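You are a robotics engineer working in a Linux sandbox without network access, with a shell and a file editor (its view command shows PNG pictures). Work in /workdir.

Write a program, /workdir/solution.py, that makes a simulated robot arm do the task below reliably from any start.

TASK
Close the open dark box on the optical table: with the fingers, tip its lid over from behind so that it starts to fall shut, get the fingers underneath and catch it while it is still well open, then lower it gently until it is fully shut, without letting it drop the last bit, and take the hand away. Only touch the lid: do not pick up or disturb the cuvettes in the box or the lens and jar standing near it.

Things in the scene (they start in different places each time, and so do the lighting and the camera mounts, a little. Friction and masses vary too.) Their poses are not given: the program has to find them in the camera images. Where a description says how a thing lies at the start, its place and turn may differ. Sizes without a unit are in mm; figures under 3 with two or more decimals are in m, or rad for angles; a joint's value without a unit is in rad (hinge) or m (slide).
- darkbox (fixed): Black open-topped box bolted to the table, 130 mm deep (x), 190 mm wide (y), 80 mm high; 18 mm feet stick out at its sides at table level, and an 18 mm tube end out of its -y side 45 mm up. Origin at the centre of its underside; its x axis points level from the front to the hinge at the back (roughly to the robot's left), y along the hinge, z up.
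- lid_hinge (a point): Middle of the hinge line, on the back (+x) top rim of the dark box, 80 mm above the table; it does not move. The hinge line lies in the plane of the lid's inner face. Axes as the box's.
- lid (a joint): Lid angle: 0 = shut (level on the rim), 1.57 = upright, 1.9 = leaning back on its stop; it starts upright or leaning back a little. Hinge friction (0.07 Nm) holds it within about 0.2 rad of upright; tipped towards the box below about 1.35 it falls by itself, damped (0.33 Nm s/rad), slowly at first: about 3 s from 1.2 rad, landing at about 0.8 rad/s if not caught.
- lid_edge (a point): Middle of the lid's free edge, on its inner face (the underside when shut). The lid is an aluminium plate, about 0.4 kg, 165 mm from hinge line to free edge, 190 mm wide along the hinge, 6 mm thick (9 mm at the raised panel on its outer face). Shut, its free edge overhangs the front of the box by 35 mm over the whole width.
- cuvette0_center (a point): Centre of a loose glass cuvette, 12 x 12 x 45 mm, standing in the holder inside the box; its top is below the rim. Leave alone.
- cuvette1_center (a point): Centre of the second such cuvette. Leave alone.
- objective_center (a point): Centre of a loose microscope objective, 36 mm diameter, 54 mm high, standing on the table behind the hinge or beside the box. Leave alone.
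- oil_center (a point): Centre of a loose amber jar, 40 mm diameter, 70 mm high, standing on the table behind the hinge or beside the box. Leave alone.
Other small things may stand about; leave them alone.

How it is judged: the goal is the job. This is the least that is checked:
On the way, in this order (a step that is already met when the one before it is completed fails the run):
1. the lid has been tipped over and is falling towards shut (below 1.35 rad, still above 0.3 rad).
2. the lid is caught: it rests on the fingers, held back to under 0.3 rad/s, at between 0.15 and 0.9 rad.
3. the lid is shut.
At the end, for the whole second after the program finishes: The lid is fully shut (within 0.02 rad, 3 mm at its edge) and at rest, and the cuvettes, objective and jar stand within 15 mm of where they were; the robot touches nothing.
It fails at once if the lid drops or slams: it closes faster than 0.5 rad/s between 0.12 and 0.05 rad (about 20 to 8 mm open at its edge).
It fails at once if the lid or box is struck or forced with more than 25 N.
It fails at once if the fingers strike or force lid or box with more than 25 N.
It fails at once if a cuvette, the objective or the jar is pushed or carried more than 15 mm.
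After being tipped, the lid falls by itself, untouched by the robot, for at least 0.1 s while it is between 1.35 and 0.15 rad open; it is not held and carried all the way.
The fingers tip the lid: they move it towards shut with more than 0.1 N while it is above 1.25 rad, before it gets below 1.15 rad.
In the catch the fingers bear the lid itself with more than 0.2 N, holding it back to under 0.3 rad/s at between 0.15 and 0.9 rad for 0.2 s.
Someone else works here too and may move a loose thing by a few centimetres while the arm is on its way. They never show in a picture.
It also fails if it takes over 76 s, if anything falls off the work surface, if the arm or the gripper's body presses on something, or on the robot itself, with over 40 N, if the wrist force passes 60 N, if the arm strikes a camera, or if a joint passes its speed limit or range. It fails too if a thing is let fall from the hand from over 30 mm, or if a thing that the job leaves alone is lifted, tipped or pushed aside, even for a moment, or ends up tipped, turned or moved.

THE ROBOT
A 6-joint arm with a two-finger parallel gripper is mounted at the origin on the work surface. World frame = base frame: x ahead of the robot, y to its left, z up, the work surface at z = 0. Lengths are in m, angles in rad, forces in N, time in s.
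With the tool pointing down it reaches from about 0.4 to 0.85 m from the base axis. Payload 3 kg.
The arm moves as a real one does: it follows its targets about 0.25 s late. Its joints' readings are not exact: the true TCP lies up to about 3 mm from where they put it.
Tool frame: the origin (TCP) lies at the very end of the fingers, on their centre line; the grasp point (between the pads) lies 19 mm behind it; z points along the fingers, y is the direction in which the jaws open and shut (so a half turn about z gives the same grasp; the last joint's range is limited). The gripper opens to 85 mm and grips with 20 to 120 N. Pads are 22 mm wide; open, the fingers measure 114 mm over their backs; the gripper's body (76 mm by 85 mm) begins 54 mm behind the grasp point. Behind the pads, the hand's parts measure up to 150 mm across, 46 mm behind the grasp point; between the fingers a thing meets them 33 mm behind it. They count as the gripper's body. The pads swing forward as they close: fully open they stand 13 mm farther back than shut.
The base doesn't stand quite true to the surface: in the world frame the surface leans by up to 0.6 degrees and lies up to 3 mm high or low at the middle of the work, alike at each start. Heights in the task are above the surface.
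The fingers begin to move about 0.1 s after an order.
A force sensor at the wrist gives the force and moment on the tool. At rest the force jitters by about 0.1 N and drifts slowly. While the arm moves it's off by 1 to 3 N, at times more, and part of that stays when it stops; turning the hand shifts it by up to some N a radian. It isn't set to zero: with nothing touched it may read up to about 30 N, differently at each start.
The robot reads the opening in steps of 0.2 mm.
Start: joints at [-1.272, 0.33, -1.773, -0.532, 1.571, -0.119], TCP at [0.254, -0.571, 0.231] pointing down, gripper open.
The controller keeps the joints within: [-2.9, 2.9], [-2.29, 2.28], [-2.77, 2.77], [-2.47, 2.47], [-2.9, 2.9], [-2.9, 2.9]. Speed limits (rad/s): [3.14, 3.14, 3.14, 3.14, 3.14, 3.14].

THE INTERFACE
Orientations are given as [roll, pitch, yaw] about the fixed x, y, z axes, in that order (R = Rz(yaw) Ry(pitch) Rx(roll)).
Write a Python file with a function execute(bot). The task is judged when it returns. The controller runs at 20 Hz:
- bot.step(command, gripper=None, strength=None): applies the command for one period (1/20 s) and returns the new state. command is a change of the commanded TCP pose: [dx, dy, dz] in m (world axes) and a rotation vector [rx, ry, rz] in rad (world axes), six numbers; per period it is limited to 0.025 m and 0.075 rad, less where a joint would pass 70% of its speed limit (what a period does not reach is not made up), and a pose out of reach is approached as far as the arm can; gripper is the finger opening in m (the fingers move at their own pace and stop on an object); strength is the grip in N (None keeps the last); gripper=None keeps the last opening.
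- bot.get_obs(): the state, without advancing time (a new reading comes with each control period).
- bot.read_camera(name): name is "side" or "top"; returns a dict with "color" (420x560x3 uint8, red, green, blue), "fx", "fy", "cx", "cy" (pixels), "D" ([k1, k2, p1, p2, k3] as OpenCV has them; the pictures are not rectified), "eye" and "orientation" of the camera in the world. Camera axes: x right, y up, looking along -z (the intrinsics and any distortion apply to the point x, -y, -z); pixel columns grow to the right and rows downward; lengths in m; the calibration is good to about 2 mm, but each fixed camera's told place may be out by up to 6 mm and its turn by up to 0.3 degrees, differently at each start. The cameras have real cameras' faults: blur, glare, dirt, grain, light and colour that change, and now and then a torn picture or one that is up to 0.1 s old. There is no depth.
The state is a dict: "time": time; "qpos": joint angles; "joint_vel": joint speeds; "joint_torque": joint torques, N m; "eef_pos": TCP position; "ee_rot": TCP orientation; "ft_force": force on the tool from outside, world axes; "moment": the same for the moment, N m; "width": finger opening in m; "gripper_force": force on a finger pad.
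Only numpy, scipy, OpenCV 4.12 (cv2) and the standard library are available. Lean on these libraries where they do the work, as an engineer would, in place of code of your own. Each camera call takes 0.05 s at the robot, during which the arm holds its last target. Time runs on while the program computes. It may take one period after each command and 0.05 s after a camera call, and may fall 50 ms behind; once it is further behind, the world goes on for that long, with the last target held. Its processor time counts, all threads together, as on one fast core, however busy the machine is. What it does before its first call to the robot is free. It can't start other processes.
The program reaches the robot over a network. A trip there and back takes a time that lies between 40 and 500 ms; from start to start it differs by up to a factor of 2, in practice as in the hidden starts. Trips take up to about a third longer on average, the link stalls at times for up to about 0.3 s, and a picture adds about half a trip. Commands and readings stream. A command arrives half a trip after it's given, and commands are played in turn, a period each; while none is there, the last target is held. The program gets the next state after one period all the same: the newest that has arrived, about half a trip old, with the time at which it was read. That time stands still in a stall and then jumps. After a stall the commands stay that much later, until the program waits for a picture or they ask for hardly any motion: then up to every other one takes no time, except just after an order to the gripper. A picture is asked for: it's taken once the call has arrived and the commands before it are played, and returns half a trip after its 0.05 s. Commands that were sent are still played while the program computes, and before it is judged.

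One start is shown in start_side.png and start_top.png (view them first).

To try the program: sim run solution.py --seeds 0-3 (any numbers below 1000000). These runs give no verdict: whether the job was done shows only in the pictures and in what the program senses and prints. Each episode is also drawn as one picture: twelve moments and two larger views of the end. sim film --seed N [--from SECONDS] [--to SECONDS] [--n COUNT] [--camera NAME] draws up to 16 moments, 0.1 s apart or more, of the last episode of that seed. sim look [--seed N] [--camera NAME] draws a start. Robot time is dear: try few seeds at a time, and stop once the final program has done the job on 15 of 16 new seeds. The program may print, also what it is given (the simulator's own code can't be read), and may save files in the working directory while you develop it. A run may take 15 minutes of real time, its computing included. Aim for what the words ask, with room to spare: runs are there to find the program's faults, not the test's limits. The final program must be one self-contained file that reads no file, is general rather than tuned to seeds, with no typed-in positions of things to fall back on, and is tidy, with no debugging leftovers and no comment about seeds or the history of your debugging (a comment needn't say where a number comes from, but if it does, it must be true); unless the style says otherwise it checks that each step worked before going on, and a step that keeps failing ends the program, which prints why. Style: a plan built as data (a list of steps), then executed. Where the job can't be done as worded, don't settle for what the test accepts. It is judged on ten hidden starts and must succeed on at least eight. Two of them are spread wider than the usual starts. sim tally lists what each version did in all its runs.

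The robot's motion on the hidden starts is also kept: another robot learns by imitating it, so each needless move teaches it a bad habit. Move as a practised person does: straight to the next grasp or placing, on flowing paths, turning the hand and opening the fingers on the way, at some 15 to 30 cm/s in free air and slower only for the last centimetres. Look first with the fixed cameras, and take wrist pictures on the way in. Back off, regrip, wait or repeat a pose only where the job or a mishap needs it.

View /workdir/start_side.png

View /workdir/start_top.png

```bash
cd /workdir; ls -la; sim --help; nproc; python3 -V
```

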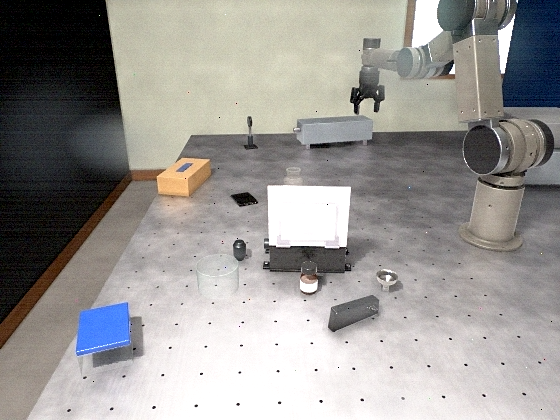

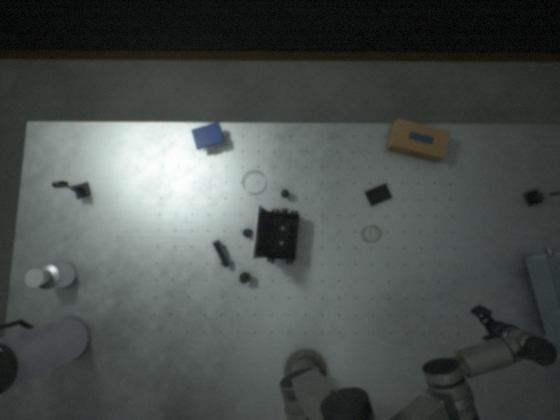

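```text
total 676
drwxr-xr-x  3 agent agent   4096 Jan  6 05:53 .
drwxr-xr-x 23 root  root    4096 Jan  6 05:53 ..
drwxr-xr-x  2 agent agent   4096 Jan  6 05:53 pics
-rw-r--r--  1 agent agent 415669 Jan  1  1970 start_side.png
-rw-r--r--  1 agent agent 261669 Jan  1  1970 start_top.png
usage: sim [-h] {run,look,film,tally} ...

positional arguments:
  {run,look,film,tally}

options:
  -h, --help            show this help message and exit
4
Python 3.13.15
```

```bash
cd /workdir; for c in run look film tally; do sim $c --help; done; ls pics; sim look --seed 1; sim look --seed 2 --camera top; ls pics
```

```text
usage: sim run [-h] [--seeds SEEDS] [--film] program

positional arguments:
  program

options:
  -h, --help     show this help message and exit
  --seeds SEEDS
  --film
usage: sim look [-h] [--seed SEED] [--camera CAMERA]

options:
  -h, --help       show this help message and exit
  --seed SEED
  --camera CAMERA
usage: sim film [-h] [--seed SEED] [--from START] [--to STOP] [--n N]
                [--camera CAMERA]

options:
  -h, --help       show this help message and exit
  --seed SEED
  --from START
  --to STOP
  --n N
  --camera CAMERA
usage: sim tally [-h] [program]

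positional arguments:
  program

options:
  -h, --help  show this help message and exit
picture: /workdir/pics/look_1.png
picture: /workdir/pics/look_2.png
look_1.png
look_2.png
```

View /workdir/pics/look_1.png

View /workdir/pics/look_2.png

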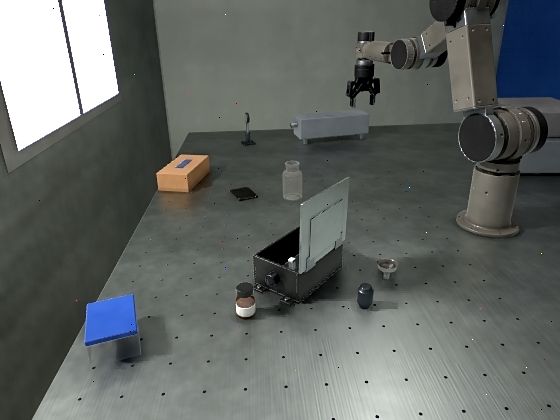

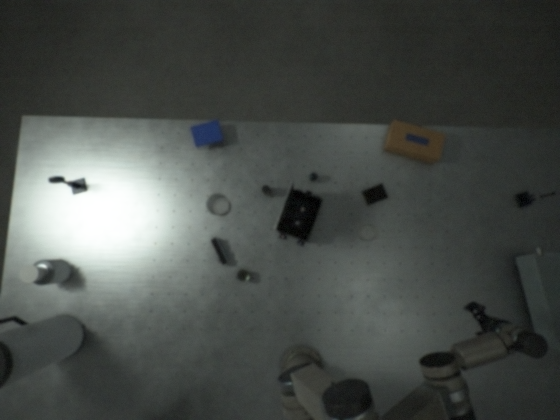

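```bash
cd /workdir; mkdir -p data; cat > grab.py <<'E'
import numpy as np, pickle, time
def execute(bot):
    o=bot.get_obs()
    d={'obs':o,'side':[],'top':[]}
    for i in range(3):
        for n in ('side','top'):
            d[n].append(bot.read_camera(n))
    print({k:v for k,v in o.items()})
    for n in ('side','top'): print({k:v for k,v in d[n][0].items() if k!='color'})
    print(bot.get_obs()['time'])
    pickle.dump(d,open('/workdir/data/g_%d.pkl'%time.time_ns(),'wb'))
E
time sim run grab.py --seeds 0-3; ls data pics
```

```text
seed 0: ran (2.63 s)
  peaks (forces smoothed over 0.04 s; joint_speed as a share of its limit): {'wrist_N': 0.03, 'joint_speed': 0.0}
  printed:
    {'time': 0.0, 'qpos': array([-1.27190625,  0.3303826 , -1.77327601, -0.53166999,  1.57080075,
           -0.11900856]), 'joint_vel': array([ 0.00075763, -0.00037848, -0.00142655, -0.00055908, -0.00101446,
           -0.00022036]), 'joint_torque': array([-1.79824386e-01, -4.90769981e+01,  2.30865173e+01, -5.66666462e+00,
           -8.49508568e-03,  9.34385305e-03]), 'eef_pos': array([ 0.25356706, -0.5709912 ,  0.23073237]), 'ee_rot': array([-3.14144670e+00,  1.18332682e-03, -1.15289761e+00]), 'ft_force': array([  5.69780139,  11.12310957, -18.64217579]), 'moment': array([ 0.35550553, -0.01776858,  0.09940989]), 'gripper_force': 0.0, 'width': 0.085386}
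    {'fx': 431.97875, 'fy': 431.97875, 'cx': 276.805, 'cy': 189.98749999999998, 'D': array([0., 0., 0., 0., 0.]), 'eye': array([0.67273861, 1.10151026, 0.58371239]), 'orientation': array([ 1.18655629, -0.01769573,  3.10795811])}
    {'fx': 303.8233333333334, 'fy': 303.8233333333334, 'cx': 294.96999999999997, 'cy': 212.74333333333334, 'D': array([0., 0., 0., 0., 0.]), 'eye': array([0.4989863 , 0.03158911, 1.29038717]), 'orientation': array([ 0.11219106,  0.00579505, -1.57813304])}
    1.275
seed 1: ran (3.04 s)
  peaks (forces smoothed over 0.04 s; joint_speed as a share of its limit): {'wrist_N': 0.03, 'joint_speed': 0.0}
  printed:
    {'time': 0.0, 'qpos': array([-1.27190221,  0.3303863 , -1.77328164, -0.53167401,  1.57080189,
           -0.11899788]), 'joint_vel': array([-8.39187529e-05,  2.14753761e-04, -1.24706351e-03, -1.03245427e-04,
            1.32730075e-03,  8.41479649e-04]), 'joint_torque': array([-1.74729829e-01, -4.91078048e+01,  2.30981448e+01, -5.66317572e+00,
            1.74656453e-02,  2.18241255e-02]), 'eef_pos': array([ 0.25356919, -0.57098873,  0.23072817]), 'ee_rot': array([-3.14144495e+00,  1.18846897e-03, -1.15290425e+00]), 'ft_force': array([  1.70391662, -10.48139742,  -4.8038296 ]), 'moment': array([0.03863194, 0.00957342, 0.01177098]), 'gripper_force': 0.0, 'width': 0.085386}
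    {'fx': 431.97875, 'fy': 431.97875, 'cx': 276.805, 'cy': 189.98749999999998, 'D': array([0., 0., 0., 0., 0.]), 'eye': array([0.67228597, 1.11572685, 0.59824091]), 'orientation': array([1.17730194, 0.02186945, 3.08753097])}
    {'fx': 303.8233333333334, 'fy': 303.8233333333334, 'cx': 294.96999999999997, 'cy': 212.74333333333334, 'D': array([0., 0., 0., 0., 0.]), 'eye': array([0.48145211, 0.041998  , 1.31150458]), 'orientation': array([ 0.12139298,  0.01094998, -1.59084588])}
    1.6667
seed 2: ran (2.68 s)
  peaks (forces smoothed over 0.04 s; joint_speed as a share of its limit): {'wrist_N': 0.03, 'joint_speed': 0.0}
  printed:
    {'time': 0.0, 'qpos': array([-1.27189677,  0.33038643, -1.77327905, -0.53167037,  1.5707975 ,
           -0.11899464]), 'joint_vel': array([-0.00023568, -0.00054505,  0.00056601,  0.00038648,  0.00073763,
           -0.00111519]), 'joint_torque': array([-1.79739990e-01, -4.91285135e+01,  2.30855992e+01, -5.66713296e+00,
           -6.36336140e-03, -1.69762478e-02]), 'eef_pos': array([ 0.25357139, -0.57098781,  0.23072855]), 'ee_rot': array([-3.14144918e+00,  1.19016692e-03, -1.15290205e+00]), 'ft_force': array([ -0.42447272,  -4.09485351, -15.96558758]), 'moment': array([ 0.10841772, -0.23414327,  0.0590501 ]), 'gripper_force': 0.0, 'width': 0.085386}
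    {'fx': 431.97875, 'fy': 431.97875, 'cx': 276.805, 'cy': 189.98749999999998, 'D': array([0., 0., 0., 0., 0.]), 'eye': array([0.66853034, 1.11948915, 0.62002241]), 'orientation': array([ 1.16369426e+00, -2.72355355e-03,  3.11845837e+00])}
    {'fx': 303.8233333333334, 'fy': 303.8233333333334, 'cx': 294.96999999999997, 'cy': 212.74333333333334, 'D': array([0., 0., 0., 0., 0.]), 'eye': array([0.49287432, 0.05891153, 1.31696066]), 'orientation': array([ 0.11678473, -0.01870128, -1.55628827])}
    1.325
seed 3: ran (2.93 s)
  peaks (forces smoothed over 0.04 s; joint_speed as a share of its limit): {'wrist_N': 0.03, 'joint_speed': 0.0}
  printed:
    {'time': 0.0, 'qpos': array([-1.27190069,  0.33038571, -1.77328308, -0.53167083,  1.57080733,
           -0.119     ]), 'joint_vel': array([-4.36088790e-04,  6.08266454e-04, -7.46899896e-05,  6.28725484e-04,
           -2.40158487e-04, -8.29404608e-04]), 'joint_torque': array([-1.99402908e-01, -4.91633061e+01,  2.30803065e+01, -5.64077604e+00,
            4.72276711e-03, -3.42243338e-03]), 'eef_pos': array([ 0.25357087, -0.57098679,  0.23072707]), 'ee_rot': array([-3.14143907e+00,  1.19182723e-03, -1.15290060e+00]), 'ft_force': array([ 5.2128993 , -0.09165292,  0.34874106]), 'moment': array([-0.01409971, -0.06563453,  0.04972995]), 'gripper_force': 0.0, 'width': 0.085386}
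    {'fx': 431.97875, 'fy': 431.97875, 'cx': 276.805, 'cy': 189.98749999999998, 'D': array([0., 0., 0., 0., 0.]), 'eye': array([0.65228401, 1.1253586 , 0.58456572]), 'orientation': array([ 1.21155297, -0.00697068,  3.10719341])}
    {'fx': 303.8233333333334, 'fy': 303.8233333333334, 'cx': 294.96999999999997, 'cy': 212.74333333333334, 'D': array([0., 0., 0., 0., 0.]), 'eye': array([0.5059029 , 0.04210666, 1.31775801]), 'orientation': array([ 0.08703166,  0.01588111, -1.54742216])}
    1.5583
4 run
data:
g_1799214839239739491.pkl
g_1799214840292494370.pkl
g_1799214840481556276.pkl
g_1799214840869732526.pkl

pics:
look_1.png
look_2.png

real	0m8.235s
user	0m0.041s
sys	0m0.004s
```

```bash
cd /workdir; sed -i '/print/d' grab.py; sim run grab.py --seeds 4-31 | grep -c ran; cat > mont.py <<'E'
import pickle,glob,numpy as np,cv2
from scipy.spatial.transform import Rotation as R
fs=sorted(glob.glob('data/g_*.pkl'))
def proj(c,P):
    q=(P-c['eye'])@R.from_euler('xyz',c['orientation']).as_matrix()
    return np.array([c['cx']+c['fx']*q[0]/-q[2],c['cy']+c['fy']*q[1]/q[2]])
for n,h,s in (('side',100,1.6),('top',64,2.5)):
    T=[]
    for i,f in enumerate(fs):
        d=pickle.load(open(f,'rb')); c=d[n][0]
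        u=proj(c,np.array([.58,.08,.1]))
        im=cv2.getRectSubPix(c['color'],(2*h,2*h),tuple(np.round(u)))
        im=cv2.resize(im,(320,320),interpolation=cv2.INTER_CUBIC)[...,::-1].copy()
        cv2.putText(im,str(i),(3,15),0,.5,(0,0,255))
        T.append(im)
    for k in range(2):
        cv2.imwrite(f'pics/m_{n}{k}.png',np.vstack([np.hstack(T[16*k+4*r:16*k+4*r+4]) for r in range(4)]))
E
python3 mont.py
```

View /workdir/pics/m_side0.png

View /workdir/pics/m_top0.png

View /workdir/pics/m_side1.png

View /workdir/pics/m_top1.png

```text
28
```

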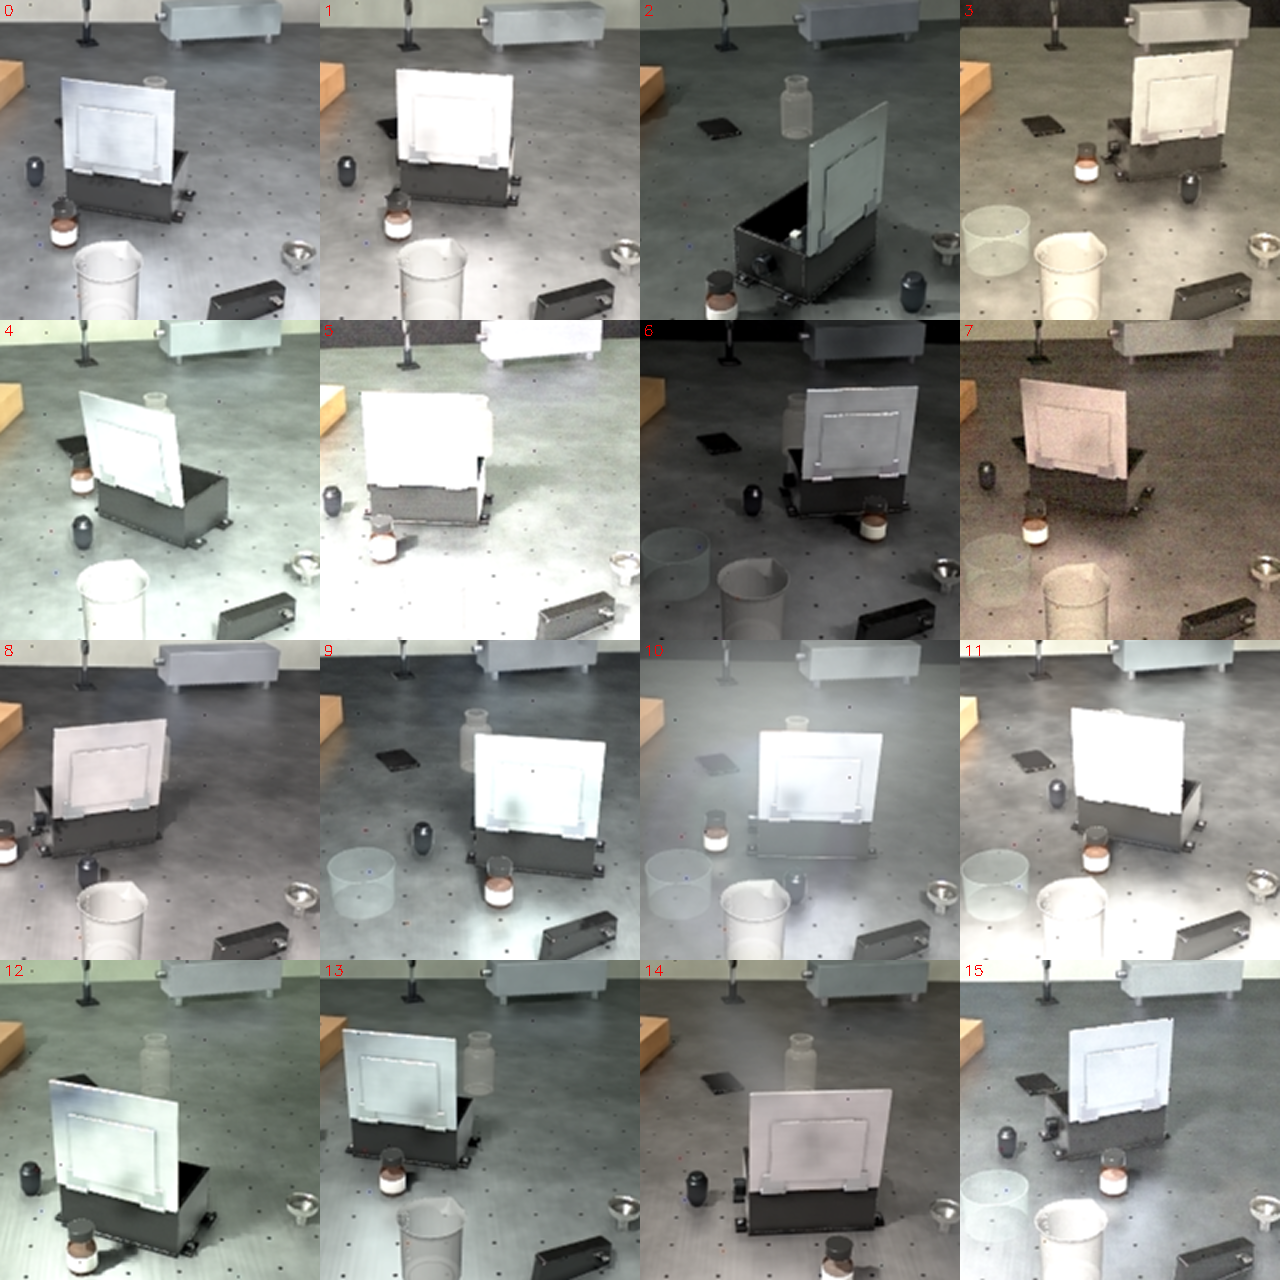

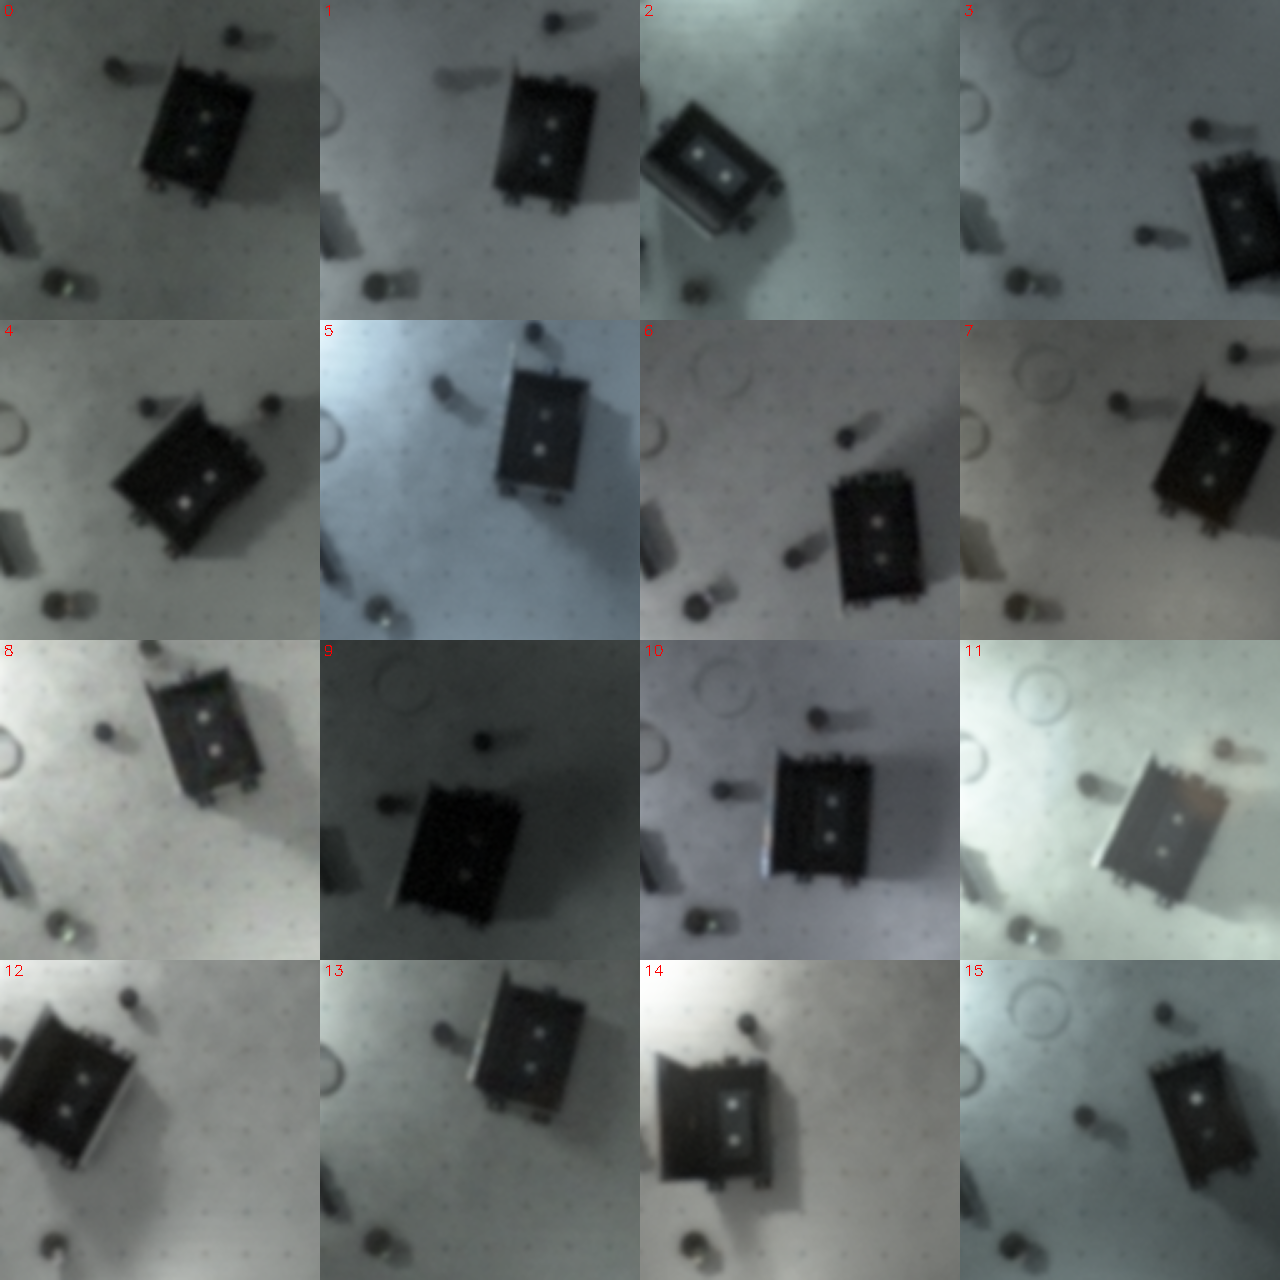

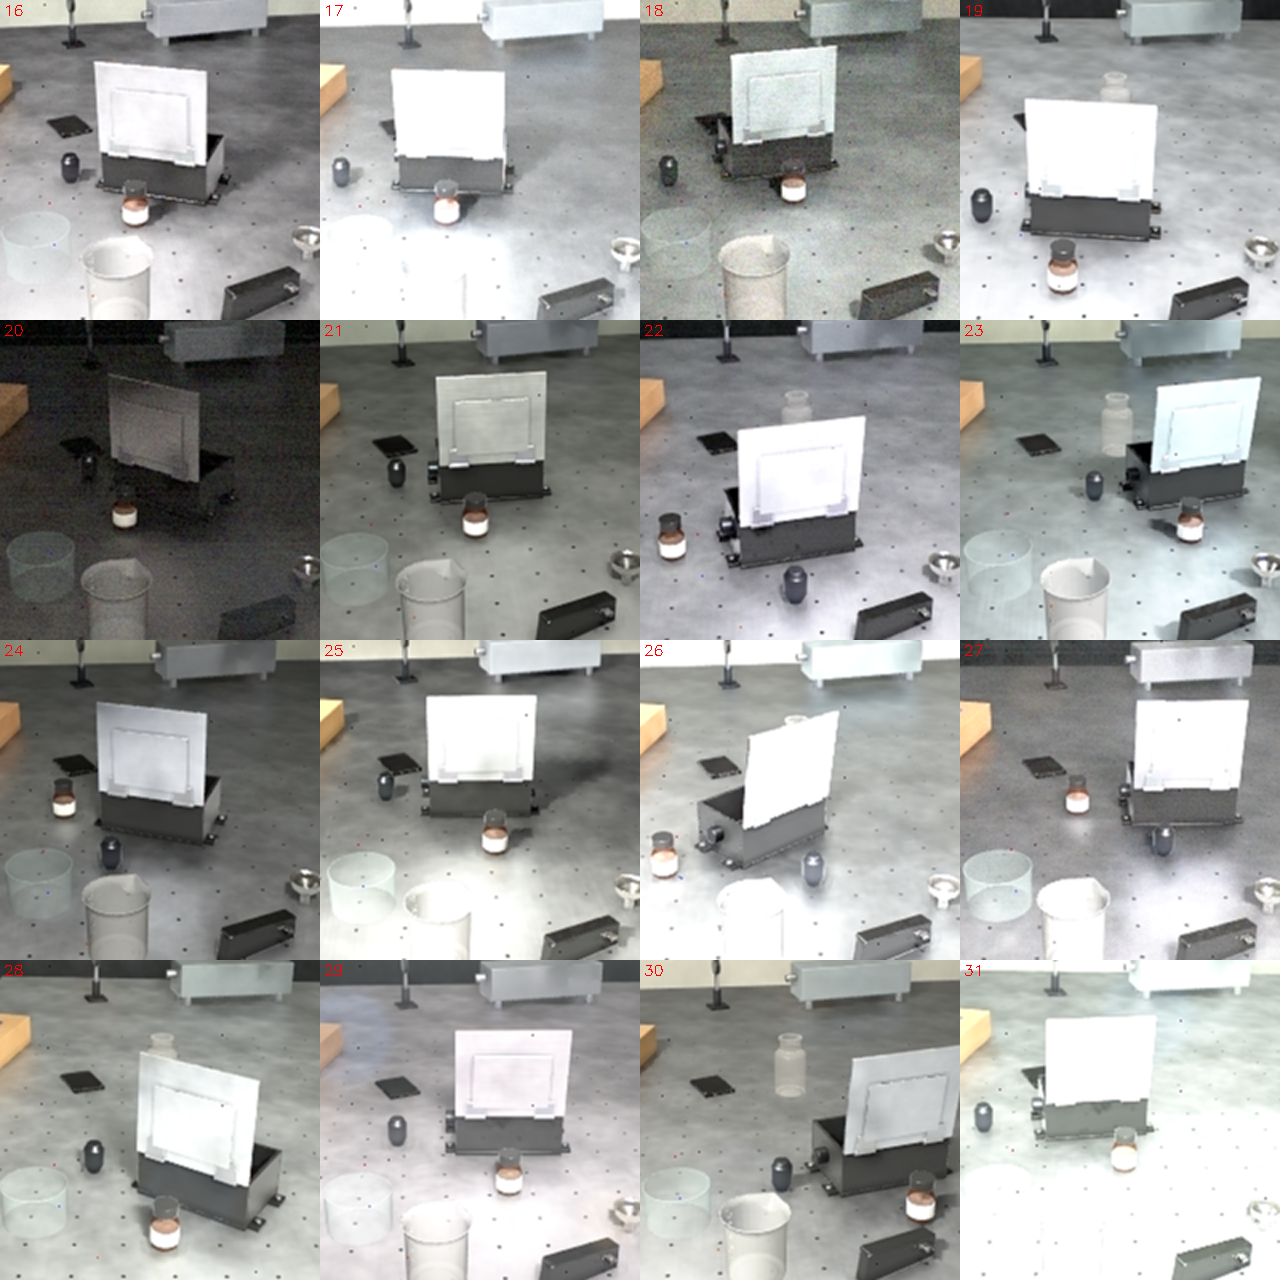

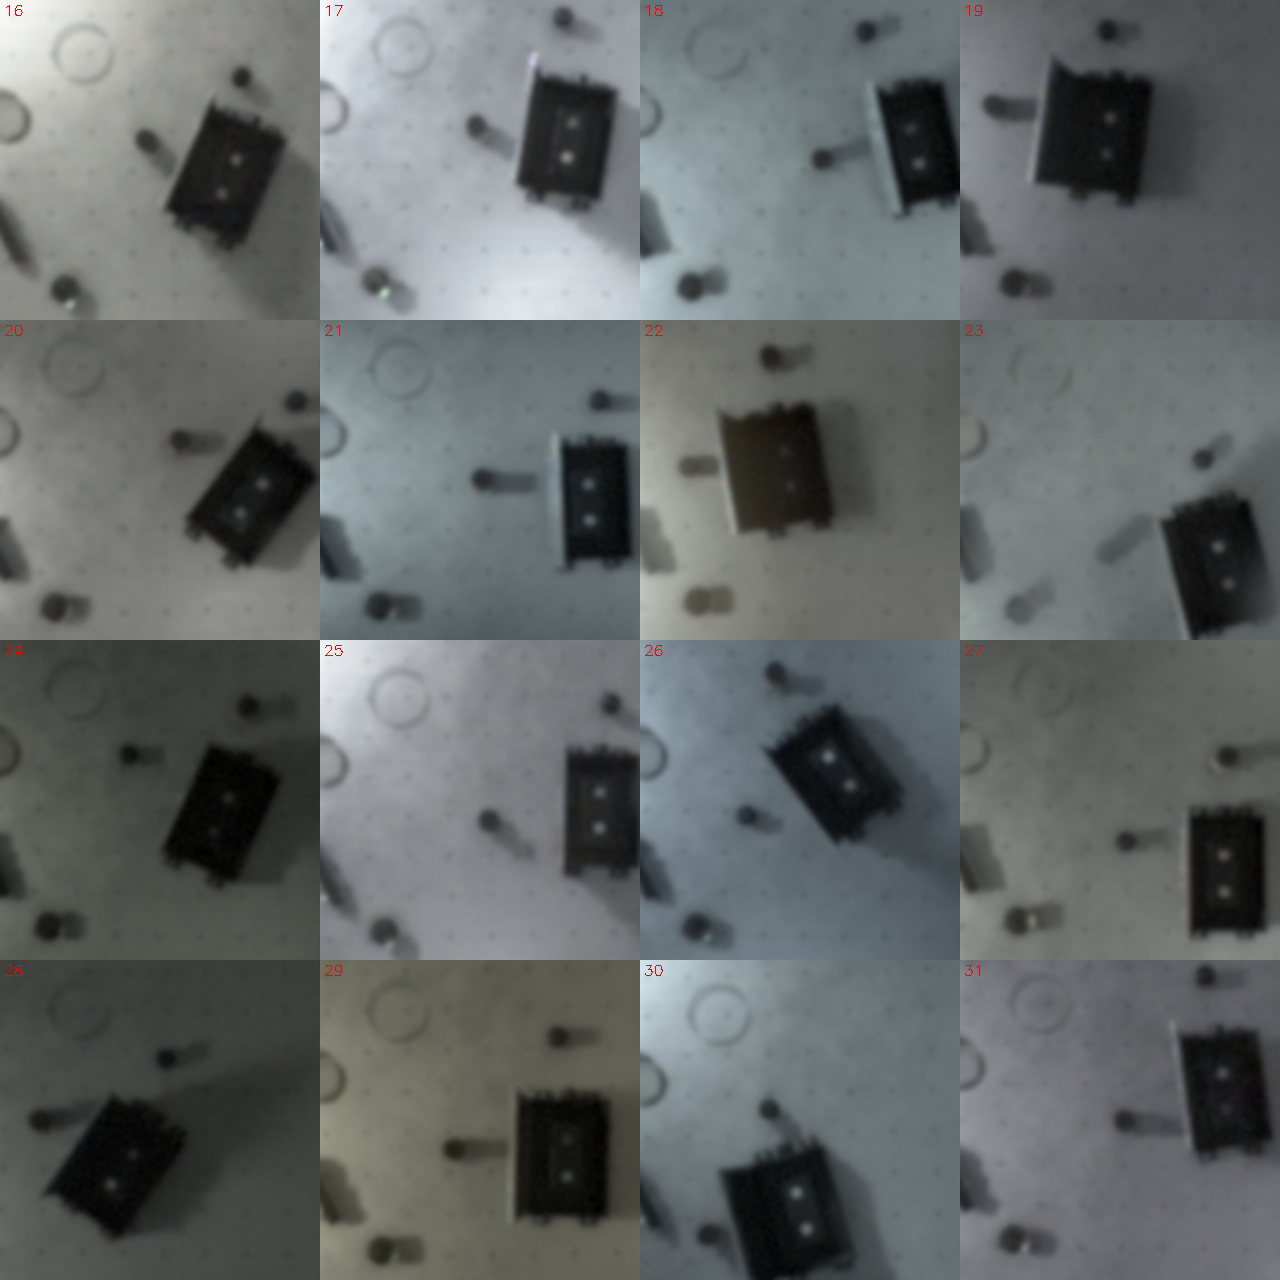

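```bash
cd /workdir; cat > z.py <<'E'
import pickle,glob,numpy as np,cv2
from scipy.spatial.transform import Rotation as R
fs=sorted(glob.glob('data/g_*.pkl'))
def proj(c,P):
    q=(P-c['eye'])@R.from_euler('xyz',c['orientation']).as_matrix()
    return np.array([c['cx']+c['fx']*q[0]/-q[2],c['cy']+c['fy']*q[1]/q[2]])
T=[];U=[]
for i,(a,b),(e,f) in ((2,(170,200),(70,170)),(12,(130,200),(70,130)),(21,(170,120),(270,180))):
    d=pickle.load(open(fs[i],'rb'))
    for n,cc,s,h,L in (('side',(a,b),1.6,70,T),('top',(e,f),2.5,44,U)):
        im=np.mean([c['color'] for c in d[n]],0).astype(np.float32)
        u=proj(d[n][0],np.array([.58,.08,.1]))+(np.array(cc)-160)/s
        im=cv2.getRectSubPix(im,(2*h,2*h),tuple(np.round(u)+.5))
        im=(im/im.max())**.6*255
        L.append(cv2.resize(im,(560,560),interpolation=cv2.INTER_CUBIC)[...,::-1])
cv2.imwrite('pics/z.png',np.vstack([np.hstack(T),np.hstack(U)]))
for i in (0,1,2,3):
    c=pickle.load(open(fs[i],'rb'))['side'][0]; print(i,c['eye'])
c=pickle.load(open(fs[2],'rb'))['side'][0]
for P in ([.55,-.28,0],[.55,-.28,.13]): print(proj(c,np.array(P)))
E
python3 z.py
```

View /workdir/pics/z.png

```text
0 [0.66853034 1.11948915 0.62002241]
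1 [0.67273861 1.10151026 0.58371239]
2 [0.67228597 1.11572685 0.59824091]
3 [0.65228401 1.1253586  0.58456572]
[293.76386914 194.11559997]
[293.50379405 159.03806528]
[ WARN:0@0.500] global loadsave.cpp:1063 imwrite_ Unsupported depth image for selected encoder is fallbacked to CV_8U.
```

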